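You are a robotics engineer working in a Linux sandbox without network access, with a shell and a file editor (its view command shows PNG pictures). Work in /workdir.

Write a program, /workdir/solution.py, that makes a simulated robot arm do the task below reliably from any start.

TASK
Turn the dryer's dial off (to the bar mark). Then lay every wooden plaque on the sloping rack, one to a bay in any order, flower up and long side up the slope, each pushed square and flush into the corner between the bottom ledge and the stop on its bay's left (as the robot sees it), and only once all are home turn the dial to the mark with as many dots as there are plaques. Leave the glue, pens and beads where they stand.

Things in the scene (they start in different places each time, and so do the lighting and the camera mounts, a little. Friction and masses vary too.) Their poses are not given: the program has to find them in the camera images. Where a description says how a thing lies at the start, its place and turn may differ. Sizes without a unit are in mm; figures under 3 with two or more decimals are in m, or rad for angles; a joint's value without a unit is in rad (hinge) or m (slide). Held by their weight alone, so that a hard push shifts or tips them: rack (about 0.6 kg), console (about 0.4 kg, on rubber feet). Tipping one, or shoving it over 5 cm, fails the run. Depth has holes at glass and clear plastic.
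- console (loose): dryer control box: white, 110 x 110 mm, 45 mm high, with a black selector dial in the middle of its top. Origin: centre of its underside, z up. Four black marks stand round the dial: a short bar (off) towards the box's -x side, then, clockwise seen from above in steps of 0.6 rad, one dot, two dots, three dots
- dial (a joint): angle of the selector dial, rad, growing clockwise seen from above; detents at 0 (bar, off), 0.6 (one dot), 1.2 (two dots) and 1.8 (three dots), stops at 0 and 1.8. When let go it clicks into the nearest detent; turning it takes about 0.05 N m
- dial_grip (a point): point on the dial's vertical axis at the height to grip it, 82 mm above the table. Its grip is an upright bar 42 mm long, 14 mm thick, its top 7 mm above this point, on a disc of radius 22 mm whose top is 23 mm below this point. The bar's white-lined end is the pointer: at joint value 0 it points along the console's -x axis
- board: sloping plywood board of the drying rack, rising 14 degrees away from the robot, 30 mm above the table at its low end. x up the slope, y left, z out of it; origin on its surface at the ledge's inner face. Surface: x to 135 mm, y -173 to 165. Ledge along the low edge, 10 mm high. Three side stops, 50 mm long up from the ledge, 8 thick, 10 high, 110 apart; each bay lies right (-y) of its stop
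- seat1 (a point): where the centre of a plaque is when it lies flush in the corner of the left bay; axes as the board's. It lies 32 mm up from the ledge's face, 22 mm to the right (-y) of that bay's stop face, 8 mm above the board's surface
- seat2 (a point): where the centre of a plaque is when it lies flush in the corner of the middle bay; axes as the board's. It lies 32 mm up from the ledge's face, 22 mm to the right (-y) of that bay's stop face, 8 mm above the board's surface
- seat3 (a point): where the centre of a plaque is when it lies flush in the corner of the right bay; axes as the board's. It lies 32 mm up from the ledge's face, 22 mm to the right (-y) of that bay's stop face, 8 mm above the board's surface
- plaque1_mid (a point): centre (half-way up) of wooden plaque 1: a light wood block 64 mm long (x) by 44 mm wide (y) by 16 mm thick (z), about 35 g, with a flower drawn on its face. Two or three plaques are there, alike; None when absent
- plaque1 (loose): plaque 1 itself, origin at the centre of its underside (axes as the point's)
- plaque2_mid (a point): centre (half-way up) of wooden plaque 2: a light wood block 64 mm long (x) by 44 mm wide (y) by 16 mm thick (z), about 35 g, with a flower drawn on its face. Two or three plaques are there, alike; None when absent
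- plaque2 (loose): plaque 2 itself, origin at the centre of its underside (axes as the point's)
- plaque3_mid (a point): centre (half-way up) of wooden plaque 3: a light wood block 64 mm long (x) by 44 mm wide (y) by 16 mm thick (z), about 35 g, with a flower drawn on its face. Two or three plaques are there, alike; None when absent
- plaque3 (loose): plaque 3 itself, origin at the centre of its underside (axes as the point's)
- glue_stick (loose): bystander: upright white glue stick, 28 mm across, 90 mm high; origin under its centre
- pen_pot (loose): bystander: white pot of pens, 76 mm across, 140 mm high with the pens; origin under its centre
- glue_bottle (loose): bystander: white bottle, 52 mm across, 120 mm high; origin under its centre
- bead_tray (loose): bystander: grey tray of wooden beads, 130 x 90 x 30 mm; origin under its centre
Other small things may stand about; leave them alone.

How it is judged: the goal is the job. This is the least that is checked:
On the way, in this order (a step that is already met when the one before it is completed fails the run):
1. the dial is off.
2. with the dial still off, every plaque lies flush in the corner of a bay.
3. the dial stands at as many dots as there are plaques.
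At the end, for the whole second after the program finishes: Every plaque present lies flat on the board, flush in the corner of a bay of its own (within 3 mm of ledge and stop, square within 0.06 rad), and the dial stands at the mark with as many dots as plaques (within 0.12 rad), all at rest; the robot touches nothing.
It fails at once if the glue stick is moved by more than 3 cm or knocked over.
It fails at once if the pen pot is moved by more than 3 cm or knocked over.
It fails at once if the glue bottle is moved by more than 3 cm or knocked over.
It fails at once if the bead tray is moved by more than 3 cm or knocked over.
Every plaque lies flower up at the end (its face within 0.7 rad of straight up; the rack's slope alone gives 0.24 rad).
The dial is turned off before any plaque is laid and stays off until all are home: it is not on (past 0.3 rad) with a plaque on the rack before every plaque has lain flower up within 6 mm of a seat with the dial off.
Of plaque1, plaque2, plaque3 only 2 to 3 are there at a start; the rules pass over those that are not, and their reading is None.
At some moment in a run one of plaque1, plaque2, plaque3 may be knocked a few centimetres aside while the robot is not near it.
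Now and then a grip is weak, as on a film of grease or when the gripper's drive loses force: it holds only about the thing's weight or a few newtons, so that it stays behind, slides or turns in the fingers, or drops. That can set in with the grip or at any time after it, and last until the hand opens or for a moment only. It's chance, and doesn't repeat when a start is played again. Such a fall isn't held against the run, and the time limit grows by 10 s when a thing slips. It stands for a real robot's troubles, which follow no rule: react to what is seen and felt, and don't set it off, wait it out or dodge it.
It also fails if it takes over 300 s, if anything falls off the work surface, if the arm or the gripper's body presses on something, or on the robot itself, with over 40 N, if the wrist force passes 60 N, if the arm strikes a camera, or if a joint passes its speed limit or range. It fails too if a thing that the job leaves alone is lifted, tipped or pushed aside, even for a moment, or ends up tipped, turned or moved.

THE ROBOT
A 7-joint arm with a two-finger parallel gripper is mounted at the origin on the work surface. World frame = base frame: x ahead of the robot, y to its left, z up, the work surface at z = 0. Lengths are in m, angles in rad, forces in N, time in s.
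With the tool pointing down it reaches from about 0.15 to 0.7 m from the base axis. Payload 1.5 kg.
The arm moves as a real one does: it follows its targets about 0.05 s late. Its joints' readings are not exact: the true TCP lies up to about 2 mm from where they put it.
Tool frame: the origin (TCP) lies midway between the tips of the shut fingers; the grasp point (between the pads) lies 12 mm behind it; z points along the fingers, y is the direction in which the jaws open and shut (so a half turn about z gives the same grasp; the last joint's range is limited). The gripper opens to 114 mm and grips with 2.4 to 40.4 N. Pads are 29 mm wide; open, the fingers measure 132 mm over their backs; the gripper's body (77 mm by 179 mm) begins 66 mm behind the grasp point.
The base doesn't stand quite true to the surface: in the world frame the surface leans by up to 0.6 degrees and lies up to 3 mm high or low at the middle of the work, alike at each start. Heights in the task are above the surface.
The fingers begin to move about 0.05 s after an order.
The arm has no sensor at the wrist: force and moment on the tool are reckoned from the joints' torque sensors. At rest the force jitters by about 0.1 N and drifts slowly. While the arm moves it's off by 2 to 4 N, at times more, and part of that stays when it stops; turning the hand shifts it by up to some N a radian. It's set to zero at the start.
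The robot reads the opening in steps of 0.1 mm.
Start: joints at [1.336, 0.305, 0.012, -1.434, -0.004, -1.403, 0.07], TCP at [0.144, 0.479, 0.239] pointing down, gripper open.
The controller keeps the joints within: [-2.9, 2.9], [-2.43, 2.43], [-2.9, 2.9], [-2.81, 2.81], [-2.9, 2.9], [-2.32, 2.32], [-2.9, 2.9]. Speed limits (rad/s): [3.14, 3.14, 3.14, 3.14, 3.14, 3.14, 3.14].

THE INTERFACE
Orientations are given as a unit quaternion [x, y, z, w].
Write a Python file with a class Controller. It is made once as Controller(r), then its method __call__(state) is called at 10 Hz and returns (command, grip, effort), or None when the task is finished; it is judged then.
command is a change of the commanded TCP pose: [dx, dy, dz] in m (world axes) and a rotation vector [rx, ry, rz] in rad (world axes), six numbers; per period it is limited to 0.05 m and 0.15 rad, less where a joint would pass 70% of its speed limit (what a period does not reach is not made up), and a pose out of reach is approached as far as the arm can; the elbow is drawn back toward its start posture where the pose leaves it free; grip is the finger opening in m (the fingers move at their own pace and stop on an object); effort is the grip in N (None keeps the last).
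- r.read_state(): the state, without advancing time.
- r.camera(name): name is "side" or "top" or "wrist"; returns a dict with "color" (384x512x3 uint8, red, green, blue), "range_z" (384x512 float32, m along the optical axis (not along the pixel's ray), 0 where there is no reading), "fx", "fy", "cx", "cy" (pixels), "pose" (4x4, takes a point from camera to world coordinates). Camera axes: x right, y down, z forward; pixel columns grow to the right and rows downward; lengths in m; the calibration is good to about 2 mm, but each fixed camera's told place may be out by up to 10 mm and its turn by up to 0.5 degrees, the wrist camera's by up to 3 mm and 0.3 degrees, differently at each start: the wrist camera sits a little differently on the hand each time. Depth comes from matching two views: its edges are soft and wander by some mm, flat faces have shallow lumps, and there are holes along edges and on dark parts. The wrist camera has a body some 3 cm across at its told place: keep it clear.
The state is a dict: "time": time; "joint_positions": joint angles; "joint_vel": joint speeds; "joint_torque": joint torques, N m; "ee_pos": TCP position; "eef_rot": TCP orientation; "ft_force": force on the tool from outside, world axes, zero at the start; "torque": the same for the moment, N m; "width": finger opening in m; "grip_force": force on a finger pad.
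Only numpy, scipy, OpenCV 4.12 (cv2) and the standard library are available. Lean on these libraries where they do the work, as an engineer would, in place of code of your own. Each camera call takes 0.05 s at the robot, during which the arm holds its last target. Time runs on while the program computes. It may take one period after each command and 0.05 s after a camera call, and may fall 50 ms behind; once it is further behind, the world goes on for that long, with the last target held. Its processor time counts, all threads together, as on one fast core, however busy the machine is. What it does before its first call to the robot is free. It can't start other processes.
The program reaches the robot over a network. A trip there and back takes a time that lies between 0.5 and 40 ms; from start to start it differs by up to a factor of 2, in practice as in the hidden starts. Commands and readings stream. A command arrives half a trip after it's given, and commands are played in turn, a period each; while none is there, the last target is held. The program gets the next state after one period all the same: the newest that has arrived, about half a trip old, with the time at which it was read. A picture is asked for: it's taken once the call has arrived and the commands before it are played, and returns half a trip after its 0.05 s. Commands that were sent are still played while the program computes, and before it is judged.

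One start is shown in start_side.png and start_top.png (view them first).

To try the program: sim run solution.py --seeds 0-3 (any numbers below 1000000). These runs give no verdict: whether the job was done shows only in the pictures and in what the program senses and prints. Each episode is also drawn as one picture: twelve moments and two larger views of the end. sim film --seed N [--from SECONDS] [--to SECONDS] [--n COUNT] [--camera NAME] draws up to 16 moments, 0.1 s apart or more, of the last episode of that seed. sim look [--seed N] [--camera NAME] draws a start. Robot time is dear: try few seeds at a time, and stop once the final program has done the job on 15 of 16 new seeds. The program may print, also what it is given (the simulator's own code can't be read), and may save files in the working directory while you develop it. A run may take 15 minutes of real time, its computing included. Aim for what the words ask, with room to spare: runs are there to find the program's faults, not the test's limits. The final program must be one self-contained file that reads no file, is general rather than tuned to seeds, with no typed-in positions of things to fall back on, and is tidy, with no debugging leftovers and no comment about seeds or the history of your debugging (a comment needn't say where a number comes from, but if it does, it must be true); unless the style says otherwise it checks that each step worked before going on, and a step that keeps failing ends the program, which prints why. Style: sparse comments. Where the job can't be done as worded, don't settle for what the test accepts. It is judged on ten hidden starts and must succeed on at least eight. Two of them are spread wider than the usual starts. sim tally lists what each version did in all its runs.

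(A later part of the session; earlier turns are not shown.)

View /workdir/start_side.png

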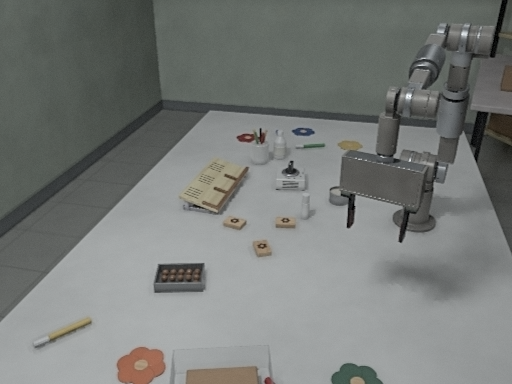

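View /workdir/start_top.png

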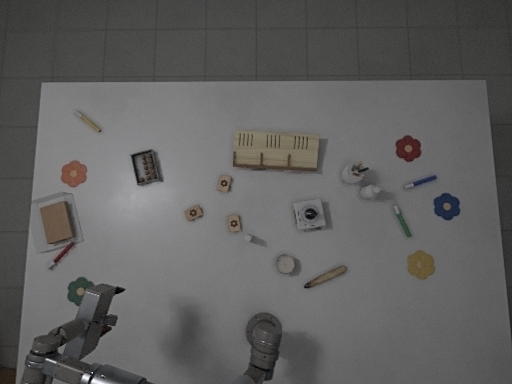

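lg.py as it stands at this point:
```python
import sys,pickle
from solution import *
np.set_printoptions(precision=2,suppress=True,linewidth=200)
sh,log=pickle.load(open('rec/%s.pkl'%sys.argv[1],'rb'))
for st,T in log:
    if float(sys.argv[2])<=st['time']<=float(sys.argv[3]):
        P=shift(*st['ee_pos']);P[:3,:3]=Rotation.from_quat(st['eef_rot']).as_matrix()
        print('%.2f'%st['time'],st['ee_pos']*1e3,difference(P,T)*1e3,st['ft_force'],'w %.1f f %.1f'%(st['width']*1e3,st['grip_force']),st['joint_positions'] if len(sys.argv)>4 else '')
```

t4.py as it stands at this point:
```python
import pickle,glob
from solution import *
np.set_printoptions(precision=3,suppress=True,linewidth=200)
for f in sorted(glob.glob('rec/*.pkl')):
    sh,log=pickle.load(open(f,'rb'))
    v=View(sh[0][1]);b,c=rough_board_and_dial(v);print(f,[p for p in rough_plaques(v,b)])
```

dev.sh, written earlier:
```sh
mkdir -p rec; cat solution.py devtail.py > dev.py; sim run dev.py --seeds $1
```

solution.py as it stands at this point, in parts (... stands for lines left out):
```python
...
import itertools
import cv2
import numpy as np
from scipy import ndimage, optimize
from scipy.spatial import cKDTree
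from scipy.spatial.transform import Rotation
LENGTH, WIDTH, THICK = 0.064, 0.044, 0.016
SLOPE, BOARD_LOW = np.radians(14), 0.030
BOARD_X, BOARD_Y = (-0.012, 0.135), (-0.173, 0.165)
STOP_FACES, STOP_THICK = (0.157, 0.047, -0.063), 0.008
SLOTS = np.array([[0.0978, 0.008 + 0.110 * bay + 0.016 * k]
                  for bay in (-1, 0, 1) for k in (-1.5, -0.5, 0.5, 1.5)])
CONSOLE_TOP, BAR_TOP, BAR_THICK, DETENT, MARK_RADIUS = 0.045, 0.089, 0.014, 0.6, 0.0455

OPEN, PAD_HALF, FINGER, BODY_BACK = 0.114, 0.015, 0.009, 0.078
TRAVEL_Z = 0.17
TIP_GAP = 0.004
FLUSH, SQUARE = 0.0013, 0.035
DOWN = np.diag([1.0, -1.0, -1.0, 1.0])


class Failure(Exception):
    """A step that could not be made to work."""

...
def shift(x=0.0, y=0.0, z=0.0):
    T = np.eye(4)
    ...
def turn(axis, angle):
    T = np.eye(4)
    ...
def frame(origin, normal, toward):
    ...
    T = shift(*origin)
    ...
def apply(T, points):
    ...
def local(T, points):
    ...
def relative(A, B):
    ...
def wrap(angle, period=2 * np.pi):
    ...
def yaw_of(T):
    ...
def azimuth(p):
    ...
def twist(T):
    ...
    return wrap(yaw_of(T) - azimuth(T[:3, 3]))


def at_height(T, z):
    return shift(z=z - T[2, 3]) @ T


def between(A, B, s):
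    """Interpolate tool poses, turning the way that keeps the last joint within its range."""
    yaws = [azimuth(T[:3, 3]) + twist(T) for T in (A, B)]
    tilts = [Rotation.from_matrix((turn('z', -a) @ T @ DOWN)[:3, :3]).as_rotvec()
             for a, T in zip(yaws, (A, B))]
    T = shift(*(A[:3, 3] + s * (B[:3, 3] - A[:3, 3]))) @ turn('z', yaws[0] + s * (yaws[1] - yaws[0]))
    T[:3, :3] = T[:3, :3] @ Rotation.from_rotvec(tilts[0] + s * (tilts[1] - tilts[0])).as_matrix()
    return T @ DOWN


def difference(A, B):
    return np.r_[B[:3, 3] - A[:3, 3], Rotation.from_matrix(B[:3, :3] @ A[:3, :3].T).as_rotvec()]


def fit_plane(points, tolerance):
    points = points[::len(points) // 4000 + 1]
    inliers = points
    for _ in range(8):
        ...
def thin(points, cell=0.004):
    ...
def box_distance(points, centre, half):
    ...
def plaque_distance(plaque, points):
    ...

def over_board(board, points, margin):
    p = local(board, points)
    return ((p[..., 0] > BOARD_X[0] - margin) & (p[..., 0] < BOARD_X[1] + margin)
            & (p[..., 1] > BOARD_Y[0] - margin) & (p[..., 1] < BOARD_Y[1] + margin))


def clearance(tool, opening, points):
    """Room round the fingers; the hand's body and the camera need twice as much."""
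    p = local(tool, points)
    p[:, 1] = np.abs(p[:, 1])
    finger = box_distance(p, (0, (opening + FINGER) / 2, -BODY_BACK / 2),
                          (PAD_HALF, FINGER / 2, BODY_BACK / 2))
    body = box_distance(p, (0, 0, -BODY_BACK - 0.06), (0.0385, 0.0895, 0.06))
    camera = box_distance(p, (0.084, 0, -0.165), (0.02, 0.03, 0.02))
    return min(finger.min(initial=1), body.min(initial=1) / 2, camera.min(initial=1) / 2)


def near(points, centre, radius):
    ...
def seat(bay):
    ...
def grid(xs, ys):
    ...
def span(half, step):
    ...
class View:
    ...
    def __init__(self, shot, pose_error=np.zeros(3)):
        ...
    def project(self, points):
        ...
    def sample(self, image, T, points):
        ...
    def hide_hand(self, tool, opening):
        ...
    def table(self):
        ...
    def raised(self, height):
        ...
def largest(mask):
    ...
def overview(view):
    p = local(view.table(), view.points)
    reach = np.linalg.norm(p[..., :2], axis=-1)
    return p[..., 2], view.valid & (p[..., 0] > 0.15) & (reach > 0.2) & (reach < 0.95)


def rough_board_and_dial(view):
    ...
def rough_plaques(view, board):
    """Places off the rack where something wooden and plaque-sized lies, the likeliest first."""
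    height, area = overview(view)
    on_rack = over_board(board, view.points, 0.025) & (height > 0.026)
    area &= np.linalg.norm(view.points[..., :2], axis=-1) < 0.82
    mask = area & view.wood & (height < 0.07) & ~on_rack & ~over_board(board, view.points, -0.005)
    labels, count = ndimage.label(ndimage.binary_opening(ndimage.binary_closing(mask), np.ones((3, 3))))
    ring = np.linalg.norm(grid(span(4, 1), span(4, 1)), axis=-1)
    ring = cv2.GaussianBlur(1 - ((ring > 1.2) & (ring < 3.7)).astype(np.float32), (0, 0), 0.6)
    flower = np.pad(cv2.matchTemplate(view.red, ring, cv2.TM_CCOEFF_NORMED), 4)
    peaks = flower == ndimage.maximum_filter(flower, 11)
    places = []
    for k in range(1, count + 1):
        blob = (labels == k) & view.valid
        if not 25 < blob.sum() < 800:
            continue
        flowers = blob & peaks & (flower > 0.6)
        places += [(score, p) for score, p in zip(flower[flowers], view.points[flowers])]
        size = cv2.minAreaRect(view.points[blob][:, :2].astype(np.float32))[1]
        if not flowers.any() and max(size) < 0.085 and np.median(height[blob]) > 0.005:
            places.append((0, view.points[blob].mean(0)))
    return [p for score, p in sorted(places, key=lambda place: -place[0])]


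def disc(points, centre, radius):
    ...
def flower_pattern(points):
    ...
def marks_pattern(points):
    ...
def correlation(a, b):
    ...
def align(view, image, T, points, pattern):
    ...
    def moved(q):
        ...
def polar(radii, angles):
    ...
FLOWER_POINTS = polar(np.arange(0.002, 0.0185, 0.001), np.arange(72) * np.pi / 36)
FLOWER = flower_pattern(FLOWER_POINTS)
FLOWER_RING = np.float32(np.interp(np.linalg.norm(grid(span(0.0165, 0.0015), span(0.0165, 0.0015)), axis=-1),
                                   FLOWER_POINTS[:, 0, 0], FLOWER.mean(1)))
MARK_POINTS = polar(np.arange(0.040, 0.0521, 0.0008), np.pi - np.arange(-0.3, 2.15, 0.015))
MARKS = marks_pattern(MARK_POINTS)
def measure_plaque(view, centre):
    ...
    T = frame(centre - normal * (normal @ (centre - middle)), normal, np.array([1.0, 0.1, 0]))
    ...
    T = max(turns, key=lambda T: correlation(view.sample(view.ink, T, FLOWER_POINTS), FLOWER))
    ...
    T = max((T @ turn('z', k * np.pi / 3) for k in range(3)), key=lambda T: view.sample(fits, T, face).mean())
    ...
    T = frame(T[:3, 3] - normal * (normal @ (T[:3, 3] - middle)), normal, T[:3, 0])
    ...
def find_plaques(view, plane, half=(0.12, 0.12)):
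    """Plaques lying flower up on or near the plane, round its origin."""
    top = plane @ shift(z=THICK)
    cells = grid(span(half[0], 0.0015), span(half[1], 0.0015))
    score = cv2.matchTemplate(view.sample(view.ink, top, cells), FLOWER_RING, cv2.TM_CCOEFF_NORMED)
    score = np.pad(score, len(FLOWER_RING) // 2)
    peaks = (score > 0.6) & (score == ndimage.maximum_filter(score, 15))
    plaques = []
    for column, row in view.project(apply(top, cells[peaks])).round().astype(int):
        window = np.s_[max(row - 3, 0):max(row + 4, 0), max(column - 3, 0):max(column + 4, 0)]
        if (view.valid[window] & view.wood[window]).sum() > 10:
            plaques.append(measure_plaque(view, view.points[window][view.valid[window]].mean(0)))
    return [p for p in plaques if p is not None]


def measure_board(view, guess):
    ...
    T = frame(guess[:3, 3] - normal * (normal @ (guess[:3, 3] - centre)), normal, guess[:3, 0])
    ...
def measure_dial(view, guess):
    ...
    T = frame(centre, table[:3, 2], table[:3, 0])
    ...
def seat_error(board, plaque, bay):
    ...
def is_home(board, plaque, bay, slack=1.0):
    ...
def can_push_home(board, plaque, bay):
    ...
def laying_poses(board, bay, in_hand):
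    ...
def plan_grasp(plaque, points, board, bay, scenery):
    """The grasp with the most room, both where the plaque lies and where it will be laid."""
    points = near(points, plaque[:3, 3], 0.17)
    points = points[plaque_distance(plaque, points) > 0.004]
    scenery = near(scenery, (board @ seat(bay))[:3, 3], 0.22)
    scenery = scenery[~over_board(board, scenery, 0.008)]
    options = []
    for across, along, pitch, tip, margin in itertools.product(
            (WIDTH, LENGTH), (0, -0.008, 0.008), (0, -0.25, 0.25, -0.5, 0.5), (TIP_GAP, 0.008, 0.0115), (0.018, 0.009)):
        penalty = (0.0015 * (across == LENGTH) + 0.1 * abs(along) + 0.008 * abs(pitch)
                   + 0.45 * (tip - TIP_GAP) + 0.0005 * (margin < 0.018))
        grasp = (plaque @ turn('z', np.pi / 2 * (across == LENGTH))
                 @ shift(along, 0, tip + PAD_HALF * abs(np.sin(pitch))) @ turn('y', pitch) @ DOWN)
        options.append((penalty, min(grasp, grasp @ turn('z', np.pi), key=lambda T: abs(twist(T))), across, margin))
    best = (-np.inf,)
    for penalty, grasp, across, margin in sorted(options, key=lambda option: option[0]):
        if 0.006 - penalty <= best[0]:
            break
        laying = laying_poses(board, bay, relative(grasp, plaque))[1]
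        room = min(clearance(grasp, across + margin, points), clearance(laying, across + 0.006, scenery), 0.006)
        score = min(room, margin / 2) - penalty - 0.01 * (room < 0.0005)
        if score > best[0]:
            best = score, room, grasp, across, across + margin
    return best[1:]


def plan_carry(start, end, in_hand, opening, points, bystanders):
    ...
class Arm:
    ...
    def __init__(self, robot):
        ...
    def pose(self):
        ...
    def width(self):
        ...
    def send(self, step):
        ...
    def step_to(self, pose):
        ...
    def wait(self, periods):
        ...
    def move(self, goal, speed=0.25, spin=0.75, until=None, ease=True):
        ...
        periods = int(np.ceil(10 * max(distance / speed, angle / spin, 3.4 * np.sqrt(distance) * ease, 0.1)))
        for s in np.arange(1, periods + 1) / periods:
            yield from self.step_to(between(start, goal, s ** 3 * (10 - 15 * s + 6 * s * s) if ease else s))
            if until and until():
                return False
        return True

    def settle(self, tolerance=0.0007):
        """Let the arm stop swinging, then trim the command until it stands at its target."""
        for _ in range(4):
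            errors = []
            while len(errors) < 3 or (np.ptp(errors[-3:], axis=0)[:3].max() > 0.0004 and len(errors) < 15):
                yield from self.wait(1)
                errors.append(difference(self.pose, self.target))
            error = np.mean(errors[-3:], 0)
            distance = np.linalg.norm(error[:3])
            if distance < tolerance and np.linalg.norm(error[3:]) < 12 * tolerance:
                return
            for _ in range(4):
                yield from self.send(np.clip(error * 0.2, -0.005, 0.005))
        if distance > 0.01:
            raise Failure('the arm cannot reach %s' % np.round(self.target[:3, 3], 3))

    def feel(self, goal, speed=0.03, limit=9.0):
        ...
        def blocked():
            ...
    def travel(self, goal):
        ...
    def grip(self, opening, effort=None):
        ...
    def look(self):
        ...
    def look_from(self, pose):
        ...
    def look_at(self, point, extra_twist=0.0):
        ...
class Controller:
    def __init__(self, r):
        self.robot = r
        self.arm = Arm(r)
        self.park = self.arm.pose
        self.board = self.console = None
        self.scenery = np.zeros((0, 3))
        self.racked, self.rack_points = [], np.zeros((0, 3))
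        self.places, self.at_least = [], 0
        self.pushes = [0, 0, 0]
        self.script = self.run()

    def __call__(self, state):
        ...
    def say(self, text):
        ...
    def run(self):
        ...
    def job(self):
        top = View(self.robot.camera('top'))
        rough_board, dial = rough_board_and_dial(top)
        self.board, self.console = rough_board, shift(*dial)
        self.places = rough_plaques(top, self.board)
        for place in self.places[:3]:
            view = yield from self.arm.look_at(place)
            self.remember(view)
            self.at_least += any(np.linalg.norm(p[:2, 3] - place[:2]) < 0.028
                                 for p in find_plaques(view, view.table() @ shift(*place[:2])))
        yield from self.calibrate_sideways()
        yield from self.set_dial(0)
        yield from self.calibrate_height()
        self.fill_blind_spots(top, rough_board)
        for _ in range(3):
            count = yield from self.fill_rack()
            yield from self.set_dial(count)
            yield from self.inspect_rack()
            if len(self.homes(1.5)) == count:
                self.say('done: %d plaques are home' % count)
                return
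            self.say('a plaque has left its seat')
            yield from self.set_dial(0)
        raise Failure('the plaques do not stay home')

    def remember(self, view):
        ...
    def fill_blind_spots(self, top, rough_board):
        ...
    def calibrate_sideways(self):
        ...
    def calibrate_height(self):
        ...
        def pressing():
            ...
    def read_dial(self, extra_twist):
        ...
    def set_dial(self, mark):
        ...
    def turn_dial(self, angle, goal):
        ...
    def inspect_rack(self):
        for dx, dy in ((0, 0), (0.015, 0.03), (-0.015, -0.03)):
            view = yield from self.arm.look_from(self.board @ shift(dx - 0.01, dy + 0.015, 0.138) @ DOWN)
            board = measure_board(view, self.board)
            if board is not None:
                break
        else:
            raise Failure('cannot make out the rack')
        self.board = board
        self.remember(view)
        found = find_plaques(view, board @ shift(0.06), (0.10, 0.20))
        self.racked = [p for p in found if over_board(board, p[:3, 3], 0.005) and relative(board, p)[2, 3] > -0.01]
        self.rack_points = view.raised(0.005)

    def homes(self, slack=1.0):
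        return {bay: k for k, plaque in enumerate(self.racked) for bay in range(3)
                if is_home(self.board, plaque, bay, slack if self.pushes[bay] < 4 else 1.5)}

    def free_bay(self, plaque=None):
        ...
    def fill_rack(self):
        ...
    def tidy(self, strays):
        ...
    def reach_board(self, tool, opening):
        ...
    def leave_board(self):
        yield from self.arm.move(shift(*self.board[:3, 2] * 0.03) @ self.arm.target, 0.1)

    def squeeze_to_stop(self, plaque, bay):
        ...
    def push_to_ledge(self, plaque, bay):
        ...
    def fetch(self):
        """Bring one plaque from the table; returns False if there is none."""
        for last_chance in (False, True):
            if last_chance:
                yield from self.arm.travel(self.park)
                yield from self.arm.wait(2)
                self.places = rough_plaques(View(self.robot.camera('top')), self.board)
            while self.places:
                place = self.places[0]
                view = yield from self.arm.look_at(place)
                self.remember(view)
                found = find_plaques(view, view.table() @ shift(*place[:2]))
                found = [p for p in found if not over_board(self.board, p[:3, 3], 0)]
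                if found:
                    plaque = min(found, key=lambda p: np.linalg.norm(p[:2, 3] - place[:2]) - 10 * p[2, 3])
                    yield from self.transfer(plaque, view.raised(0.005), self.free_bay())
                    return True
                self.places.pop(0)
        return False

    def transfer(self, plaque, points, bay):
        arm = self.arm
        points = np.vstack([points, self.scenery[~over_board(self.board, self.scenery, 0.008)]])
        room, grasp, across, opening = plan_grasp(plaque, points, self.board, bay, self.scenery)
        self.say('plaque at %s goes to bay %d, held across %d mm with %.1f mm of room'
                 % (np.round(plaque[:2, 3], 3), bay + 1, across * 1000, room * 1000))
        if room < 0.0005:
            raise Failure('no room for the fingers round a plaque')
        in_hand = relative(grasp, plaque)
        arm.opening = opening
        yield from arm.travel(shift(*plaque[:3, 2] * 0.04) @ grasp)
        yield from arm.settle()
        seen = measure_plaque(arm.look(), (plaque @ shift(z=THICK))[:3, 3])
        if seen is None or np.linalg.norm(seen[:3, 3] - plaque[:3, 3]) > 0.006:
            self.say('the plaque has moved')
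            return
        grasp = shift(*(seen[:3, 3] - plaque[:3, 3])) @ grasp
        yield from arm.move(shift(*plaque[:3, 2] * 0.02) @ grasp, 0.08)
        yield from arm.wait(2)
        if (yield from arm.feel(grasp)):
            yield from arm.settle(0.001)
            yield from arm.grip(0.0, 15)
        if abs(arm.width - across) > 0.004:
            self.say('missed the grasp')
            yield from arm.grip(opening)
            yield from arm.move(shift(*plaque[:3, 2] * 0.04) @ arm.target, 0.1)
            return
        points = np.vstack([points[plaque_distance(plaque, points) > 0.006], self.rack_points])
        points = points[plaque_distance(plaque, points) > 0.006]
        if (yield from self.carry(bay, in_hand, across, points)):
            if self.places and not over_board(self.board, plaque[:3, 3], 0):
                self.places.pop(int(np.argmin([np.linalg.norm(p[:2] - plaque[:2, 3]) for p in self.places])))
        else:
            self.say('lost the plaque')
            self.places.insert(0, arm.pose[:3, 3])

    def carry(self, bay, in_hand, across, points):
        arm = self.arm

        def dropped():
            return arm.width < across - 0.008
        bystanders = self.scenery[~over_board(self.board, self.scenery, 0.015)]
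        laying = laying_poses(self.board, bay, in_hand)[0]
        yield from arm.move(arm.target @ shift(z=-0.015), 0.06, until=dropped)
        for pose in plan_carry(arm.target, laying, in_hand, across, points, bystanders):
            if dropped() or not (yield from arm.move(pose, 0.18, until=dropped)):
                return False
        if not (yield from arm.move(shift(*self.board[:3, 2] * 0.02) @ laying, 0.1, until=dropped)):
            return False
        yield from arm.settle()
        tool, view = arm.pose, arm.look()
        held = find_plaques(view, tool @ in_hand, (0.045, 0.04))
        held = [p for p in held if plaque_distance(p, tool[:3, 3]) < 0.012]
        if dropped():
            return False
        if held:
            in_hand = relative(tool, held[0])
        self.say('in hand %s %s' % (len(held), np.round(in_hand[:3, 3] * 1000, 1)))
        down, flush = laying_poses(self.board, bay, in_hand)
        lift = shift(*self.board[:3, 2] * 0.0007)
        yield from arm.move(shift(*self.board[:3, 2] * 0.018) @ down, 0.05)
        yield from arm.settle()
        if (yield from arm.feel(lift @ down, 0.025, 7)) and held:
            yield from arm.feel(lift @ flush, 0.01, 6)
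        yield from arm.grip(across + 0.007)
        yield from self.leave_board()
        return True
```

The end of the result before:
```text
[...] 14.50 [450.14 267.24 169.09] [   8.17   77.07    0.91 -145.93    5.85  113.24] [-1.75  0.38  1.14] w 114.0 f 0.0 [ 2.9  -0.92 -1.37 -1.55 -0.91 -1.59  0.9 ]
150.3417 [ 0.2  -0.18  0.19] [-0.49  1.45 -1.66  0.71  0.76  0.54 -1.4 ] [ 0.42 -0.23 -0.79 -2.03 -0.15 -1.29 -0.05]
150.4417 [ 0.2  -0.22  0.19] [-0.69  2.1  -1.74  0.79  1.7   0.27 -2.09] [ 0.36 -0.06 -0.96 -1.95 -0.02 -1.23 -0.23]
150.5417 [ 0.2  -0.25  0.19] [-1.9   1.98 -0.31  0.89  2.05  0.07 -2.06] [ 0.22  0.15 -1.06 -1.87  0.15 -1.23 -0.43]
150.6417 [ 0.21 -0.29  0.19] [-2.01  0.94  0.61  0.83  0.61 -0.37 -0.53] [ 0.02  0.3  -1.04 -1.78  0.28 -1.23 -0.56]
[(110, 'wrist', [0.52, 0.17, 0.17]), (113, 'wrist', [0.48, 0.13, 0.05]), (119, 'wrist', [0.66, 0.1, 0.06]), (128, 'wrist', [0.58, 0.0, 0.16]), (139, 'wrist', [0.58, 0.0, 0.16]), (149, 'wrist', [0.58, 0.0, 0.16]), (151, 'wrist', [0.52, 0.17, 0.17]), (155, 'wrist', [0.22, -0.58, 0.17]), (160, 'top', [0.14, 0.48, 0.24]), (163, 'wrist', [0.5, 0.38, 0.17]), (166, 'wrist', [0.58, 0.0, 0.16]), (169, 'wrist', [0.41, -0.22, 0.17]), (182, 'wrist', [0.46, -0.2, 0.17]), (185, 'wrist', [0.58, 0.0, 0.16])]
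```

```bash
cd /workdir; python3 lg.py 011 113.2 117.5; echo; python3 lg.py 012 118.8 126.5
```

```text
113.24 [698.8   43.81  63.22] [-0.17 -0.05 -0.24  0.29  0.39  0.17] [ 0.69  1.2  -0.75] w 43.9 f 15.0 
113.41 [699.15  43.75  62.88] [-0.21  0.24 -1.11  1.13 -0.36 -3.95] [ 0.82  1.29 -0.28] w 43.9 f 15.0 
113.51 [699.32  43.78  61.8 ] [-0.07  0.45 -1.23  1.   -0.58 -3.75] [ 0.18  0.52 -0.65] w 43.9 f 15.0 
113.61 [699.36  43.98  61.03] [-0.11  0.25 -0.47  0.34  0.45  0.48] [ 0.08  0.22 -0.37] w 43.9 f 15.0 
113.71 [699.37  44.65  60.63] [-0.12 -0.42 -0.07  0.16  0.19 -0.24] [-0.53  0.35 -1.2 ] w 43.9 f 15.0 
113.81 [699.27  44.68  60.4 ] [-0.02 -0.45  0.16  0.34 -0.25 -0.38] [-0.45  0.44 -0.45] w 43.9 f 15.0 
113.91 [699.38  44.61  60.58] [-0.13 -0.38 -0.01  0.36  0.14 -0.33] [-0.3   0.38  0.73] w 43.9 f 15.0 
114.01 [699.89  44.57  60.38] [-0.06 -0.37 -2.21  0.11  1.6  -0.24] [-0.06 -0.34  0.66] w 43.9 f 15.0 
114.11 [700.89  44.54  60.19] [-0.47 -0.36 -4.43 -0.35  4.6  -0.16] [-0.16 -0.5   0.91] w 43.9 f 15.0 
114.21 [702.01  44.45  59.32] [-0.99 -0.3  -5.96 -0.55  7.1  -0.1 ] [ 0.82 -0.03  0.98] w 43.9 f 15.0 
114.31 [702.18  44.41  55.9 ] [-0.57 -0.28 -4.94 -0.46  5.21 -0.01] [ 0.17  1.08 -0.35] w 43.9 f 15.0 
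114.41 [702.46  44.35  52.18] [-0.25 -0.25 -3.61 -0.2   3.31 -0.03] [0.99 0.41 0.2 ] w 43.9 f 15.0 
114.51 [702.85  44.28  48.78] [-0.05 -0.21 -2.62  0.04  1.92 -0.02] [0.17 0.33 0.06] w 43.9 f 15.0 
114.61 [703.33  44.22  45.77] [ 0.06 -0.18 -2.    0.19  1.09 -0.03] [-0.1  -0.62 -0.2 ] w 43.9 f 15.0 
114.71 [703.25  44.2   43.73] [ 0.14 -0.15  0.04  0.26 -0.47  0.04] [-0.77  0.71 -1.25] w 43.9 f 15.0 
114.81 [703.57  44.15  43.72] [-0.19 -0.11  0.05  0.41  0.19 -0.03] [-0.53 -0.06 -0.02] w 43.9 f 15.0 
114.91 [703.54  44.15  43.61] [-0.93 -0.04 -0.03  0.62  0.43 -0.  ] [-1.14 -0.14  3.53] w 43.9 f 15.0 
115.01 [703.54  44.15  43.54] [-1.7   0.03 -0.16  1.02  1.41  0.1 ] [-2.29 -0.81  7.07] w 43.9 f 15.0 
115.11 [703.54  44.15  43.55] [-2.47  0.09 -0.36  1.13  3.24  0.18] [-1.81 -0.76  6.39] w 43.9 f 15.0 
115.21 [703.51  44.14  43.57] [-3.22  0.17 -0.57  1.07  5.21  0.46] [-1.31 -1.28  5.99] w 43.9 f 15.0 
115.31 [703.25  44.08  43.53] [-3.74  0.3  -0.72  1.06  6.62  0.69] [-1.53 -0.76  6.69] w 43.9 f 15.0 
115.41 [702.91  44.03  43.45] [-3.39  0.35 -0.64  1.11  6.83  0.74] [-0.4   0.28  6.69] w 43.9 f 15.0 
115.51 [702.9   44.02  43.45] [-3.39  0.35 -0.64  1.08  6.82  0.75] [-0.44  0.38  6.75] w 43.9 f 15.0 
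115.61 [700.91  44.11  41.75] [-1.4   0.27  1.06  1.43  0.9  -1.39] [-0.52 -0.21  0.43] w 45.7 f 0.0 
115.71 [699.42  44.56  40.39] [ 0.09 -0.19  2.42  1.07 -2.09 -1.72] [ 1.34 -0.01  1.58] w 50.3 f 0.0 
115.81 [699.02  44.56  40.  ] [ 0.49 -0.19  2.81  1.01 -3.38 -1.18] [0.29 1.44 0.92] w 50.9 f 0.0 
115.91 [699.06  44.52  40.12] [ 0.46 -0.15  2.69  0.93 -3.32 -0.79] [1.23 1.25 0.3 ] w 51.0 f 0.0 
116.01 [699.06  44.51  41.33] [ 0.2  -0.13  2.51  0.77 -2.52 -0.51] [-0.13  0.95  0.32] w 51.0 f 0.0 
116.11 [698.13  44.53  44.52] [-0.13 -0.09  4.4   0.61 -2.8  -0.24] [ 0.08  0.71 -0.17] w 51.0 f 0.0 
116.21 [696.59  44.57  51.8 ] [-0.67 -0.04  5.58  0.55 -2.03 -0.12] [-1.11 -0.67  0.13] w 51.0 f 0.0 
116.31 [694.65  44.48  61.12] [-0.81  0.14  4.7   0.59 -0.63  0.06] [ 0.32 -0.49 -0.8 ] w 51.0 f 0.0 
116.41 [693.    44.52  68.6 ] [-0.4   0.16  2.3   0.6   0.47  0.02] [-0.44 -0.09 -0.1 ] w 51.0 f 0.0 
116.51 [692.15  44.85  71.82] [ 0.19 -0.15  0.11  0.43  0.58 -0.31] [-0.21  1.55  1.69] w 51.0 f 0.0 
116.61 [691.6   44.89  71.82] [ 0.74 -0.2   0.7   0.45 -1.17 -0.28] [1.35 1.68 0.69] w 51.0 f 0.0 
116.71 [690.52  44.77  72.36] [ 1.82 -0.08  3.61  0.68 -4.58 -0.08] [ 1.33  0.09 -0.9 ] w 51.0 f 0.0 
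116.81 [690.81  44.75  77.64] [ 1.53 -0.06  5.87  0.7  -4.26 -0.08] [-0.75 -0.33 -0.74] w 51.0 f 0.0 
116.91 [691.49  44.77  87.75] [ 0.84 -0.08  7.23  0.55 -2.58  0.08] [ 0.25  0.61 -0.64] w 51.0 f 0.0 
117.01 [692.08  44.79 101.3 ] [ 0.26 -0.1   7.89  0.34 -0.87  0.44] [-0.67  0.66 -0.85] w 51.0 f 0.0 
117.11 [692.42  44.79 116.56] [-0.08 -0.1   7.84  0.13  0.38  0.91] [ 0.75  1.54 -0.8 ] w 51.0 f 0.0 
117.21 [692.65  44.78 131.8 ] [-0.31 -0.09  6.83 -0.03  1.41  1.36] [1.83 0.58 1.12] w 51.0 f 0.0 
117.31 [692.83  44.76 145.18] [-0.49 -0.07  4.92 -0.02  2.29  1.21] [0.71 0.51 0.89] w 51.0 f 0.0 
117.41 [692.87  44.78 154.91] [-0.53 -0.09  2.73  0.04  2.44  0.8 ] [0.13 1.76 0.57] w 51.0 f 0.0 

118.95 [660.74  96.73  61.86] [ 0.01 -0.4  -0.55  1.92 -1.82  0.87] [-1.69  1.77  0.94] w 44.0 f 15.0 
119.05 [660.29  97.4   59.76] [ 0.71 -1.36  0.47  2.06 -4.01 -0.45] [-2.62  1.24  0.08] w 44.0 f 15.0 
119.15 [660.01  96.88  58.65] [ 0.99 -0.85  1.59  1.19 -3.1  -1.25] [-1.04  0.33 -0.42] w 44.0 f 15.0 
119.25 [660.17  96.66  58.72] [ 0.83 -0.62  1.51  1.05 -2.56 -1.05] [ 0.55 -0.13 -0.77] w 44.0 f 15.0 
119.35 [660.23  96.33  58.78] [ 0.76 -0.29  1.46  1.02 -2.36 -0.6 ] [-0.09  0.1  -0.13] w 44.0 f 15.0 
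119.45 [660.3   96.    58.83] [ 0.7   0.04  1.4   0.99 -2.16 -0.13] [0.29 0.84 0.14] w 44.0 f 15.0 
119.55 [660.29  95.68  58.86] [ 0.71  0.36  1.38  1.   -2.19  0.34] [-0.24  0.21 -0.2 ] w 44.0 f 15.0 
119.65 [660.23  95.36  58.85] [ 0.77  0.68  1.38  1.02 -2.36  0.82] [-0.59  0.33  0.61] w 44.0 f 15.0 
119.75 [660.18  95.04  58.85] [ 0.82  0.99  1.39  1.03 -2.51  1.3 ] [-1.12  0.6   1.52] w 44.0 f 15.0 
119.85 [660.15  94.75  58.85] [ 0.84  1.29  1.39  1.04 -2.58  1.72] [-2.6   1.17  1.03] w 44.0 f 15.0 
119.95 [660.14  94.5   58.87] [ 0.86  1.54  1.36  1.16 -2.59  2.02] [-2.62  0.28  0.93] w 44.0 f 15.0 
120.05 [660.07  94.74  58.89] [ 0.93  1.29  1.34  1.07 -2.59  1.68] [-2.74  0.03  0.64] w 44.0 f 15.0 
120.15 [659.98  95.15  58.93] [ 1.02  0.89  1.31  1.02 -2.56  1.02] [-1.76 -0.01  0.5 ] w 44.0 f 15.0 
120.25 [660.3   95.78  59.56] [ 0.69  0.25  0.68  0.59 -1.39  0.22] [-1.88  1.37 -0.25] w 44.0 f 15.0 
120.35 [660.87  96.34  60.42] [ 0.12 -0.3  -0.18  0.13  0.29 -0.43] [-0.76  2.23  0.05] w 44.0 f 15.0 
120.45 [661.27  96.77  61.01] [-0.27 -0.73 -0.78 -0.23  1.44 -0.95] [-0.75  1.05  0.75] w 44.0 f 15.0 
120.55 [661.52  97.05  61.37] [-0.52 -1.01 -1.13 -0.48  2.16 -1.26] [-1.34  1.06 -0.51] w 44.0 f 15.0 
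120.65 [661.55  97.02  61.44] [-0.56 -0.98 -1.21 -0.45  2.27 -1.23] [-1.62  0.43 -0.94] w 44.0 f 15.0 
120.75 [661.61  97.    61.53] [-0.62 -0.96 -1.3  -0.48  2.44 -1.18] [-1.65  0.87 -0.53] w 44.0 f 15.0 
120.85 [661.62  96.96  61.58] [-0.62 -0.92 -1.35 -0.55  2.5  -1.1 ] [-1.86  0.9  -0.15] w 44.0 f 15.0 
120.95 [661.61  96.73  61.6 ] [-0.61 -0.7  -1.36 -0.51  2.48 -0.81] [-2.19  0.34  0.66] w 44.0 f 15.0 
121.05 [661.6   96.54  61.61] [-0.6  -0.5  -1.37 -0.52  2.45 -0.54] [-2.33  1.13  0.75] w 44.0 f 15.0 
121.15 [661.52  96.35  61.6 ] [-0.53 -0.32 -1.37 -0.49  2.24 -0.27] [-1.92  0.25  0.74] w 44.0 f 15.0 
121.25 [661.49  96.2   61.61] [-0.49 -0.16 -1.38 -0.42  2.16 -0.1 ] [-1.26  1.02  0.61] w 44.0 f 15.0 
121.35 [661.45  96.24  61.61] [-0.45 -0.2  -1.38 -0.47  2.12 -0.13] [-1.41  0.8   0.84] w 44.0 f 15.0 
121.45 [661.41  96.26  61.62] [-0.42 -0.22 -1.39 -0.47  2.09 -0.16] [-1.52  0.74  0.6 ] w 44.0 f 15.0 
121.55 [661.38  96.24  61.63] [-0.38 -0.21 -1.39 -0.47  2.06 -0.15] [-1.69  0.85  0.53] w 44.0 f 15.0 
121.65 [661.36  96.21  61.64] [-0.36 -0.17 -1.4  -0.46  2.04 -0.11] [-1.64  0.68  0.19] w 44.0 f 15.0 
121.75 [661.33  96.19  61.65] [-0.34 -0.15 -1.41 -0.46  2.04 -0.09] [-1.54  1.11  0.14] w 44.0 f 15.0 
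121.85 [661.31  96.14  61.44] [-0.32 -0.1  -1.2  -0.37  1.81 -0.07] [-2.08  1.61 -0.05] w 44.0 f 15.0 
121.95 [661.1   96.1   60.69] [-0.11 -0.07 -0.45 -0.16  0.61 -0.04] [-3.09  0.97  1.41] w 44.0 f 15.0 
122.05 [660.96  96.07  60.16] [ 0.04 -0.04  0.08  0.03 -0.21 -0.04] [-1.55  0.83  0.39] w 44.0 f 15.0 
122.15 [660.85  96.05  59.78] [ 0.14 -0.01  0.46  0.17 -0.79 -0.05] [-1.26  0.31  0.22] w 44.0 f 15.0 
122.25 [660.78  96.03  59.54] [ 0.22  0.01  0.7   0.27 -1.16 -0.04] [-1.08  1.02  0.44] w 44.0 f 15.0 
122.35 [660.73  96.01  59.41] [ 0.26  0.02  0.83  0.32 -1.37 -0.04] [-1.15  0.51  0.25] w 44.0 f 15.0 
122.45 [660.82  95.91  58.49] [ 0.76  0.07 -0.66  0.57 -1.89  0.03] [-2.17  1.69  0.97] w 44.0 f 15.0 
122.55 [661.59  96.08  55.99] [ 0.58 -0.17 -0.56  0.38 -1.63 -0.23] [-0.8   0.87  1.52] w 44.0 f 15.0 
122.65 [662.34  96.2   53.62] [ 0.42 -0.35 -0.59  0.25 -1.3  -0.44] [-1.1   0.76  0.67] w 44.0 f 15.0 
122.75 [663.09  96.3   51.33] [ 0.25 -0.52 -0.69  0.1  -0.88 -0.62] [-2.4   1.15  0.45] w 44.0 f 15.0 
122.85 [663.81  96.4   49.04] [ 0.11 -0.68 -0.81 -0.02 -0.5  -0.8 ] [-2.04 -0.14  0.26] w 44.0 f 15.0 
122.95 [664.5   96.49  46.74] [ 0.01 -0.83 -0.91 -0.13 -0.21 -0.97] [-1.74  1.48  0.77] w 44.0 f 15.0 
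123.05 [665.17  96.58  44.43] [-0.07 -0.98 -0.99 -0.23  0.02 -1.15] [-1.65  1.32  1.83] w 44.0 f 15.0 
123.15 [665.75  96.66  43.68] [-0.65 -1.06 -0.25 -0.51  1.17 -1.4 ] [-1.85  0.35  2.63] w 44.0 f 15.0 
123.25 [665.7   96.6   43.66] [-0.6  -1.01 -0.23 -0.45  0.86 -0.93] [-3.13 -0.09  4.07] w 44.0 f 15.0 
123.35 [665.7   96.59  43.63] [-1.57 -0.88 -0.44 -0.69  1.36 -0.95] [-3.83  0.46  5.03] w 44.0 f 15.0 
123.45 [665.85  96.53  43.56] [-2.68 -0.71 -0.6  -1.03  3.11 -0.26] [-5.1   0.79 10.35] w 44.0 f 15.0 
123.55 [665.94  96.51  43.54] [-3.73 -0.58 -0.82 -1.    5.04  0.16] [-3.56  1.58 11.91] w 44.0 f 15.0 
123.65 [665.93  96.5   43.54] [-4.69 -0.45 -1.06 -0.98  7.37 -0.04] [-2.18  1.64 11.46] w 44.0 f 15.0 
123.75 [665.91  96.48  43.52] [-4.67 -0.44 -1.04 -1.04  8.74 -0.48] [-2.11  1.69 10.23] w 44.0 f 15.0 
123.85 [665.92  96.48  43.52] [-4.68 -0.43 -1.04 -1.11  8.81 -0.43] [-2.2   1.52 10.16] w 44.0 f 15.0 
123.95 [664.1   95.84  41.64] [-2.86  0.21  0.84 -0.34  3.61  0.41] [0.75 1.31 1.07] w 45.8 f 0.0 
124.05 [661.58  94.36  40.15] [-0.34  1.68  2.33  0.93 -2.01  2.09] [-1.62  1.21  1.88] w 50.3 f 0.0 
124.15 [660.93  93.97  39.9 ] [ 0.31  2.07  2.58  1.48 -3.69  2.68] [-2.29  0.88  2.14] w 50.9 f 0.0 
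124.25 [660.85  94.48  39.81] [ 0.39  1.57  2.67  1.19 -3.7   2.17] [-2.06  0.1   1.41] w 51.0 f 0.0 
124.35 [660.68  95.36  39.75] [ 0.31  0.71  3.76  0.88 -3.93  1.19] [-1.32  0.51 -0.24] w 51.0 f 0.0 
124.45 [659.23  96.08  41.87] [ 0.52  0.13  6.73  1.08 -6.14  0.56] [-1.74 -0.1  -0.32] w 51.0 f 0.0 
124.55 [657.28  96.5   49.02] [ 0.4  -0.07  8.03  1.13 -6.04 -0.3 ] [-1.66  0.51  1.11] w 51.0 f 0.0 
124.65 [655.05  96.39  58.34] [ 0.57  0.27  7.16  1.28 -4.94 -0.2 ] [-1.36  1.11 -0.46] w 51.0 f 0.0 
124.75 [653.28  96.44  65.94] [ 1.1   0.35  4.64  1.13 -3.96 -0.15] [-1.18  0.35  0.73] w 51.0 f 0.0 
124.85 [653.1   96.65  69.9 ] [ 1.03  0.17  1.71  0.7  -2.28 -0.21] [-2.23  0.85 -0.62] w 51.0 f 0.0 
124.95 [652.93  96.62  70.44] [ 1.2   0.2   1.76  0.78 -3.06 -0.04] [-2.5   0.24  0.54] w 51.0 f 0.0 
125.05 [652.76  96.62  71.8 ] [ 1.37  0.2   3.87  1.02 -4.2   0.04] [-0.93 -0.19 -0.83] w 51.0 f 0.0 
125.15 [652.92  96.49  77.18] [ 1.2   0.32  6.07  1.47 -4.05  0.17] [-1.79  1.28 -0.07] w 51.0 f 0.0 
125.25 [653.26  96.29  87.09] [ 0.86  0.52  7.7   2.02 -3.01  0.37] [-2.    0.06  0.27] w 51.0 f 0.0 
125.35 [653.65  96.63 100.49] [ 0.48  0.19  8.62  1.56 -1.73  0.05] [-1.22  1.22  0.16] w 51.0 f 0.0 
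125.45 [653.9   96.78 115.71] [ 0.23  0.04  8.71  1.3  -0.73 -0.11] [-2.09  1.59  1.15] w 51.0 f 0.0 
125.55 [654.13  96.78 131.01] [ 0.    0.03  7.72  1.13  0.27 -0.08] [-1.81  0.98 -0.56] w 51.0 f 0.0 
125.65 [654.29  96.82 144.45] [-0.16 -0.01  5.82  0.91  1.1  -0.09] [-2.06  0.7   0.64] w 51.0 f 0.0 
125.75 [654.29  96.96 154.18] [-0.16 -0.14  3.68  0.53  1.11 -0.22] [-0.83  0.73  0.85] w 51.0 f 0.0 
125.85 [654.17  96.99 159.51] [-0.04 -0.17  1.81  0.26  0.42 -0.19] [-1.67  0.62 -0.52] w 51.0 f 0.0 
125.95 [653.94  96.93 161.07] [ 0.18 -0.12  0.84  0.14 -0.75 -0.04] [-0.38  0.94  0.39] w 51.0 f 0.0 
126.05 [653.79  96.8  161.01] [-0.05 -0.47  0.9   0.   -1.46 -0.1 ] [-0.43  1.16 -0.63] w 52.8 f 0.0 
126.15 [653.84  95.87 162.28] [-2.45 -2.44 -0.38 -0.61  1.39 -1.01] [-0.13 -0.51  0.37] w 62.3 f 0.0 
126.25 [650.23  92.73 162.5 ] [-4.08 -5.79 -0.59 -2.18  1.87 -3.02] [-2.58  0.01  1.53] w 73.4 f 0.0 
126.35 [643.01  84.86 161.81] [-5.06 -8.06  0.09 -2.18  0.64 -3.85] [-1.82  0.98  0.63] w 84.7 f 0.0 
126.45 [633.65  72.46 161.85] [-6.23 -8.7   0.06 -1.34  0.62 -2.95] [-1.73  0.75  1.66] w 96.0 f 0.0
```

```bash
cd /workdir; python3 - <<'E'
s=open('solution.py').read()
def rep(a,b,n=1):
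    global s
    assert s.count(a)==n,(a,s.count(a))
    s=s.replace(a,b)
a=s.index("def between(");b=s.index("def difference(")
s=s[:a]+'''def between(A, B, s):
    """Interpolate tool poses round the base, so that the hand neither nears it nor overwinds."""
    def coordinates(T):
        p = T[:3, 3]
        tilt = Rotation.from_matrix((turn('z', -yaw_of(T)) @ T @ DOWN)[:3, :3]).as_rotvec()
        return np.r_[azimuth(p), np.hypot(p[0], p[1]), p[2], twist(T), tilt]
    q = (1 - s) * coordinates(A) + s * coordinates(B)
    T = turn('z', q[0]) @ shift(q[1], 0, q[2]) @ turn('z', q[3])
    T[:3, :3] = T[:3, :3] @ Rotation.from_rotvec(q[4:]).as_matrix()
    return T @ DOWN


'''+s[b:]
a=s.index("    def settle(");b=s.index("    def feel(")
s=s[:a]+'''    def settle(self, tolerance=0.0006):
        """Let the arm stop swinging, then trim the command toward where it should stand."""
        for _ in range(5):
            errors = []
            while len(errors) < 3 or (np.ptp(errors[-3:], axis=0)[:3].max() > 0.0005 and len(errors) < 12):
                yield from self.wait(1)
                errors.append(difference(self.pose, self.target))
            error = np.mean(errors[-3:], 0)
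            size = max(np.linalg.norm(error[:3]), np.linalg.norm(error[3:]) / 10)
            if size < tolerance:
                return
            # A small error is mostly joint friction, which the arm works off by itself.
            small = size < 0.002
            for _ in range(4):
                yield from self.send(np.clip(error * (0.1 if small else 0.2), -0.005, 0.005))
            if small:
                return
        if size > 0.008:
            raise Failure('the arm cannot reach %s' % np.round(self.target[:3, 3], 3))

'''+s[b:]
rep("""        lift = shift(*self.board[:3, 2] * 0.0007)
        yield from arm.move(shift(*self.board[:3, 2] * 0.018) @ down, 0.05)
        yield from arm.settle()
        if (yield from arm.feel(lift @ down, 0.025, 7)) and held:
            yield from arm.feel(lift @ flush, 0.01, 6)
""","""        yield from arm.move(above(self.board, down, 0.018), 0.05)
        yield from arm.wait(2)
        if (yield from arm.feel(above(self.board, down, 0.005), 0.025, 7)):
            if held:
                yield from arm.feel(above(self.board, flush, 0.005), 0.008, 6)
            yield from arm.feel(above(self.board, arm.target, -0.0045), 0.012, 7)
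""")
rep("shift(*self.board[:3, 2] * 0.02) @ laying","above(self.board, laying, 0.02)")
rep("shift(*self.board[:3, 2] * 0.03) @ self.arm.target","above(self.board, self.arm.target, 0.03)")
rep("shift(*plaque[:3, 2] * 0.04) @ grasp","above(plaque, grasp, 0.04)")
rep("shift(*plaque[:3, 2] * 0.02) @ grasp","above(plaque, grasp, 0.02)")
rep("shift(*plaque[:3, 2] * 0.04) @ arm.target","above(plaque, arm.target, 0.04)")
rep("""def between(""","""def above(surface, T, height):
    return shift(*surface[:3, 2] * height) @ T


def between(""")
rep("0.1 * abs(along)","0.2 * abs(along)")
rep("peaks = (score > 0.6) &","peaks = (score > 0.52) &")
rep("""    area &= np.linalg.norm(view.points[..., :2], axis=-1) < 0.82
""","")
rep("""        if not 25 < blob.sum() < 800:
            continue
""","""        if not 25 < blob.sum() < 800 or np.linalg.norm(view.points[blob].mean(0)) > 0.84:
            continue
        flat = np.median(height[blob]) < 0.005
        if flat and blob.sum() > 300:
            continue
""")
rep("and np.median(height[blob]) > 0.005:","and not flat:")
rep("(p[..., 0] > 0.15) & (reach > 0.2)","(p[..., 0] > 0.05) & (reach > 0.18)")
rep("""        for last_chance in (False, True):
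            if last_chance:""","""        if len(self.racked) >= max(self.at_least, 2):
            self.places = []
        for last_chance in (False, True):
            if last_chance:""")
rep("""                found = [p for p in found if not over_board(self.board, p[:3, 3], 0)]
""","""                found = [p for p in found if not on_rack(self.board, p)]
""")
rep("[p for p in found if over_board(board, p[:3, 3], 0.005) and relative(board, p)[2, 3] > -0.01]","[p for p in found if on_rack(board, p)]")
rep("not over_board(self.board, plaque[:3, 3], 0):","not on_rack(self.board, plaque):")
rep("""def clearance(""","""def on_rack(board, plaque):
    return over_board(board, plaque[:3, 3], 0.01) and relative(board, plaque)[2, 3] > -0.012


def clearance(""")
rep("""        self.say('plaque at %s goes""","""        self.transfers += 1
        if self.transfers > 14:
            raise Failure('cannot get the plaques into their bays')
        self.say('plaque at %s goes""")
rep("""            raise Failure('no room for the fingers round a plaque')
""","""            self.say('no room for the fingers there yet')
            self.places = self.places[1:] + self.places[:1]
            return
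""")
rep("self.pushes = [0, 0, 0]","self.pushes, self.transfers = [0, 0, 0], 0")
rep("""        points = np.vstack([points[plaque_distance(plaque, points) > 0.006], self.rack_points])
""","""        points = np.vstack([points, self.rack_points])
""")
rep("if plaque_distance(p, tool[:3, 3]) < 0.012]","if plaque_distance(p, tool[:3, 3]) < 0.012 and p[:3, 2] @ tool[:3, 2] < -0.7]")
rep("FLUSH, SQUARE = 0.0013, 0.035","FLUSH, SQUARE = 0.0011, 0.03")
rep("slack if self.pushes[bay] < 4 else 1.5","slack if self.pushes[bay] < 4 else 1.7")
rep("self.homes(1.5)","self.homes(1.7)")
open('solution.py','w').write(s)
E
python3 t4.py; bash dev.sh 12-15 | grep -v "  console"
```

```text
rec/000.pkl [array([0.377, 0.457, 0.025]), array([0.653, 0.213, 0.017]), array([0.557, 0.164, 0.02 ])]
rec/001.pkl [array([0.377, 0.457, 0.025]), array([0.653, 0.213, 0.017]), array([0.557, 0.164, 0.02 ])]
rec/002.pkl [array([0.485, 0.159, 0.011]), array([0.685, 0.2  , 0.002])]
rec/003.pkl [array([0.377, 0.457, 0.025]), array([0.653, 0.213, 0.017]), array([0.557, 0.164, 0.02 ])]
rec/004.pkl [array([0.477, 0.105, 0.022]), array([0.562, 0.189, 0.022]), array([0.377, 0.248, 0.014])]
rec/005.pkl [array([0.389, 0.444, 0.026]), array([0.534, 0.354, 0.026]), array([0.682, 0.488, 0.014])]
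rec/006.pkl [array([0.624, 0.212, 0.017]), array([0.472, 0.16 , 0.017]), array([ 0.233, -0.309,  0.01 ]), array([ 0.17 , -0.168,  0.006])]
rec/007.pkl [array([0.356, 0.415, 0.008]), array([0.37 , 0.271, 0.008]), array([0.648, 0.46 , 0.004])]
rec/008.pkl [array([0.52, 0.29, 0.  ]), array([0.481, 0.394, 0.009])]
rec/009.pkl [array([0.498, 0.374, 0.009]), array([0.633, 0.311, 0.02 ]), array([0.573, 0.161, 0.009])]
rec/010.pkl [array([0.547, 0.277, 0.022]), array([0.429, 0.319, 0.028])]
rec/011.pkl [array([0.43 , 0.376, 0.025]), array([0.653, 0.227, 0.017]), array([ 0.237, -0.307,  0.014])]
rec/012.pkl [array([0.567, 0.182, 0.018]), array([0.417, 0.107, 0.022])]
seed 12: ran (145.13 s, 1.97 s of it while the program computed)
  peaks (forces smoothed over 0.04 s; joint_speed as a share of its limit): {'wrist_N': 12.2, 'joint_speed': 0.46}
  printed:
     17.5 s: dial reads 1.84, wanted 0.00
     29.7 s: dial reads -0.06, wanted 0.00
          rack [ 3.5 -8.2  5.5] 0.012 []
          rack [ 0.7  0.2 -0.1] -0.0004 []
     42.7 s: plaque at [0.536 0.368] goes to bay 3, held across 44 mm with 6.0 mm of room
     53.9 s: in hand 1 [-0.1  0.3  3.4]
          rack [0.  0.  0.2] -0.0007 [(2, 0.4, 17.2, 8.4)]
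     60.4 s: bay 3: 0.4 mm from the ledge, 17.2 mm from the stop, skew 0.008
     66.2 s: plaque and stop together measure 51.9 mm
          rack [-0.  -0.3 -0.1] 0.0013 [(2, -0.7, 0.7, -0.3)]
     72.5 s: plaque at [0.627 0.305] goes to bay 2, held across 44 mm with 6.0 mm of room
     82.5 s: in hand 1 [0.6 0.2 3.4]
          rack [-0.1  0.1  0. ] -0.0008 [(2, -0.5, 0.8, 2.4), (1, 0.8, 16.0, -3.4)]
     88.5 s: bay 2: 0.8 mm from the ledge, 16.0 mm from the stop, skew -0.003
     93.7 s: plaque and stop together measure 51.9 mm
          rack [ 0. -0.  0.] 0.0 [(2, -0.6, 0.7, -6.8), (1, -0.4, 0.1, 5.4)]
     99.2 s: plaque at [0.568 0.153] goes to bay 1, held across 44 mm with 6.0 mm of room
    109.1 s: in hand 1 [0.2 0.1 3.4]
          rack [0.1 0.  0. ] -0.0003 [(2, -0.6, 0.9, -0.4), (1, -0.4, -0.0, 4.2), (0, 1.2, 14.3, -5.8)]
    115.9 s: bay 1: 1.2 mm from the ledge, 14.3 mm from the stop, skew -0.006
    121.3 s: plaque and stop together measure 51.9 mm
          rack [ 0.1 -0.  -0.1] 0.0003 [(2, -0.7, 0.8, 4.2), (1, -0.4, 0.0, 2.4), (0, 0.2, -0.8, -6.2)]
    128.5 s: dial reads -0.05, wanted 1.80
    140.2 s: dial reads 1.85, wanted 1.80
          rack [-0.  -0.2  0.1] 0.0006 [(2, -0.8, 0.7, -1.7), (1, -0.4, -0.0, 1.1), (0, 0.2, -1.0, -0.5)]
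    143.6 s: done: 3 plaques are home
    rec/015.pkl cam [-0.7 -1.1 -0.2]
seed 13: ran (118.22 s, 1.72 s of it while the program computed)
  peaks (forces smoothed over 0.04 s; joint_speed as a share of its limit): {'wrist_N': 15.14, 'joint_speed': 0.46}
  printed:
     14.6 s: dial reads 1.80, wanted 0.00
     27.1 s: dial reads -0.02, wanted 0.00
          rack [-8.2 -4.5 -2. ] -0.0014 []
          rack [ 1.5 -0.1 -2.6] -0.001 []
     39.7 s: plaque at [0.536 0.272] goes to bay 2, held across 44 mm with 6.0 mm of room
     49.3 s: in hand 1 [-0.3 -0.4  6. ]
          rack [-0.1  0.2  0.1] -0.0012 [(1, -0.2, 16.5, 8.1)]
     55.2 s: bay 2: -0.2 mm from the ledge, 16.5 mm from the stop, skew 0.008
     59.9 s: plaque and stop together measure 51.9 mm
          rack [ 0.1 -0.  -0. ] 0.0002 [(1, -0.5, -0.3, -0.2)]
     66.0 s: plaque at [0.419 0.314] goes to bay 1, held across 44 mm with 6.0 mm of room
     76.5 s: in hand 1 [ 0.3 -0.4  3.8]
          rack [ 0.1 -0.1  0.1] 0.0011 [(1, -0.4, -0.3, -7.1), (0, 0.5, 16.1, -2.3)]
     83.3 s: bay 1: 0.5 mm from the ledge, 16.1 mm from the stop, skew -0.002
     88.3 s: plaque and stop together measure 51.9 mm
          rack [ 0.1  0.  -0. ] -0.0005 [(1, -0.6, -0.3, -1.8), (0, -0.5, -0.0, 0.9)]
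          rack [-0.1  0.2 -0.1] -0.0007 [(1, -0.4, -0.2, -3.6), (0, -0.4, -0.0, -0.2)]
    102.1 s: dial reads -0.01, wanted 1.20
    113.8 s: dial reads 1.22, wanted 1.20
          rack [-0.2 -0.3  0.1] 0.0001 [(1, -0.2, -0.2, -1.6), (0, -0.3, -0.1, 4.1)]
    116.7 s: done: 2 plaques are home
    rec/013.pkl cam [ 1.8 -0.3 -2.5]
seed 14: ran (123.83 s, 1.67 s of it while the program computed)
  peaks (forces smoothed over 0.04 s; joint_speed as a share of its limit): {'wrist_N': 14.48, 'joint_speed': 0.49}
  printed:
     16.9 s: dial reads 1.19, wanted 0.00
     28.2 s: dial reads 0.01, wanted 0.00
          rack [  3.2 -11.1   0.9] -0.0023 []
          rack [ 0.9 -0.3 -2.7] -0.0001 []
     40.3 s: plaque at [0.562 0.187] goes to bay 2, held across 44 mm with 6.0 mm of room
     52.0 s: in hand 1 [0.1 0.1 3.8]
          rack [-0.1  0.1 -0.1] -0.0013 [(1, 0.2, 15.9, 4.2)]
     57.8 s: bay 2: 0.2 mm from the ledge, 15.9 mm from the stop, skew 0.004
     63.0 s: plaque and stop together measure 51.9 mm
          rack [ 0.2 -0.   0.1] 0.0003 [(1, -0.0, 0.2, 0.2)]
     69.1 s: plaque at [0.4   0.141] goes to bay 1, held across 44 mm with 6.0 mm of room
     79.9 s: in hand 1 [-0.7  0.2  4.3]
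          rack [-0.2 -0.   0.1] 0.0 [(1, 0.2, 0.2, -1.7), (0, 0.1, 16.2, 0.1)]
     86.9 s: bay 1: 0.1 mm from the ledge, 16.2 mm from the stop, skew 0.000
     92.4 s: plaque and stop together measure 51.9 mm
          rack [ 0.   0.1 -0.1] 0.0005 [(1, 0.2, 0.2, -1.2), (0, 0.2, 0.8, -0.4)]
          rack [0.1 0.  0. ] -0.0008 [(1, 0.1, 0.1, 4.2), (0, 0.0, 0.7, 1.3)]
    108.6 s: dial reads 0.01, wanted 1.20
    120.1 s: dial reads 1.22, wanted 1.20
          rack [-0.1 -0.1 -0. ] 0.0003 [(1, 0.2, 0.1, -2.2), (0, 0.1, 0.7, -1.3)]
    122.3 s: done: 2 plaques are home
    rec/014.pkl cam [ 0.3  1.2 -2.4]
seed 15: ran (141.99 s, 2.51 s of it while the program computed)
  peaks (forces smoothed over 0.04 s; joint_speed as a share of its limit): {'wrist_N': 14.48, 'joint_speed': 0.48}
  printed:
     16.9 s: dial reads 1.21, wanted 0.00
     28.1 s: dial reads -0.02, wanted 0.00
          rack [ 2.5 -5.5  5.8] -0.016 []
          rack [ 1.7  0.1 -1.6] 0.0012 []
     40.4 s: plaque at [0.662 0.263] goes to bay 3, held across 64 mm with 6.0 mm of room
     50.8 s: in hand 1 [0.5 0.1 3.4]
          rack [0.4 0.  0. ] 0.0023 [(2, 15.3, 1.2, -2.7)]
     58.6 s: bay 3: 15.3 mm from the ledge, 1.2 mm from the stop, skew -0.003
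          rack [-0.  -0.3  0.1] 0.0007 [(2, -0.4, 0.8, 0.9)]
     71.1 s: plaque at [0.494 0.335] goes to bay 2, held across 44 mm with 6.0 mm of room
     81.6 s: in hand 1 [0.3 0.3 3.5]
          rack [-0.1  0.  -0. ] 0.0003 [(2, -0.4, 0.7, 0.3), (1, 0.3, 15.5, -0.5)]
     87.5 s: bay 2: 0.3 mm from the ledge, 15.5 mm from the stop, skew -0.001
     92.7 s: plaque and stop together measure 51.9 mm
          rack [ 0.  -0.1  0. ] 0.0002 [(2, -0.4, 0.7, 1.2), (1, -0.4, -0.1, -0.6)]
     98.0 s: plaque at [0.542 0.21 ] goes to bay 1, held across 44 mm with 6.0 mm of room
    107.2 s: in hand 1 [0.2 0.3 3.6]
          rack [-0.2 -0.  -0. ] 0.0001 [(2, -0.3, 0.8, -3.5), (1, -0.3, -0.0, -8.8), (0, 0.0, 14.9, -4.0)]
    113.6 s: bay 1: 0.0 mm from the ledge, 14.9 mm from the stop, skew -0.004
    118.6 s: plaque and stop together measure 51.9 mm
          rack [ 0.2 -0.1 -0. ] 0.001 [(2, -0.5, 0.7, 0.1), (1, -0.4, -0.1, -5.0), (0, -0.4, -0.5, 2.4)]
    125.6 s: dial reads -0.01, wanted 1.80
    137.3 s: dial reads 1.83, wanted 1.80
          rack [-0.1 -0.1 -0. ] 0.0 [(2, -0.5, 0.7, -1.9), (1, -0.3, -0.1, 7.9), (0, -0.4, -0.5, 6.1)]
    140.4 s: done: 3 plaques are home
    rec/016.pkl cam [-3.2  0.3 -1.1]
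seed 12 drawn, picture: /workdir/pics/film_20_12.png
seed 13 drawn, picture: /workdir/pics/film_20_13.png
seed 14 drawn, picture: /workdir/pics/film_20_14.png
seed 15 drawn, picture: /workdir/pics/film_20_15.png
4 run
```

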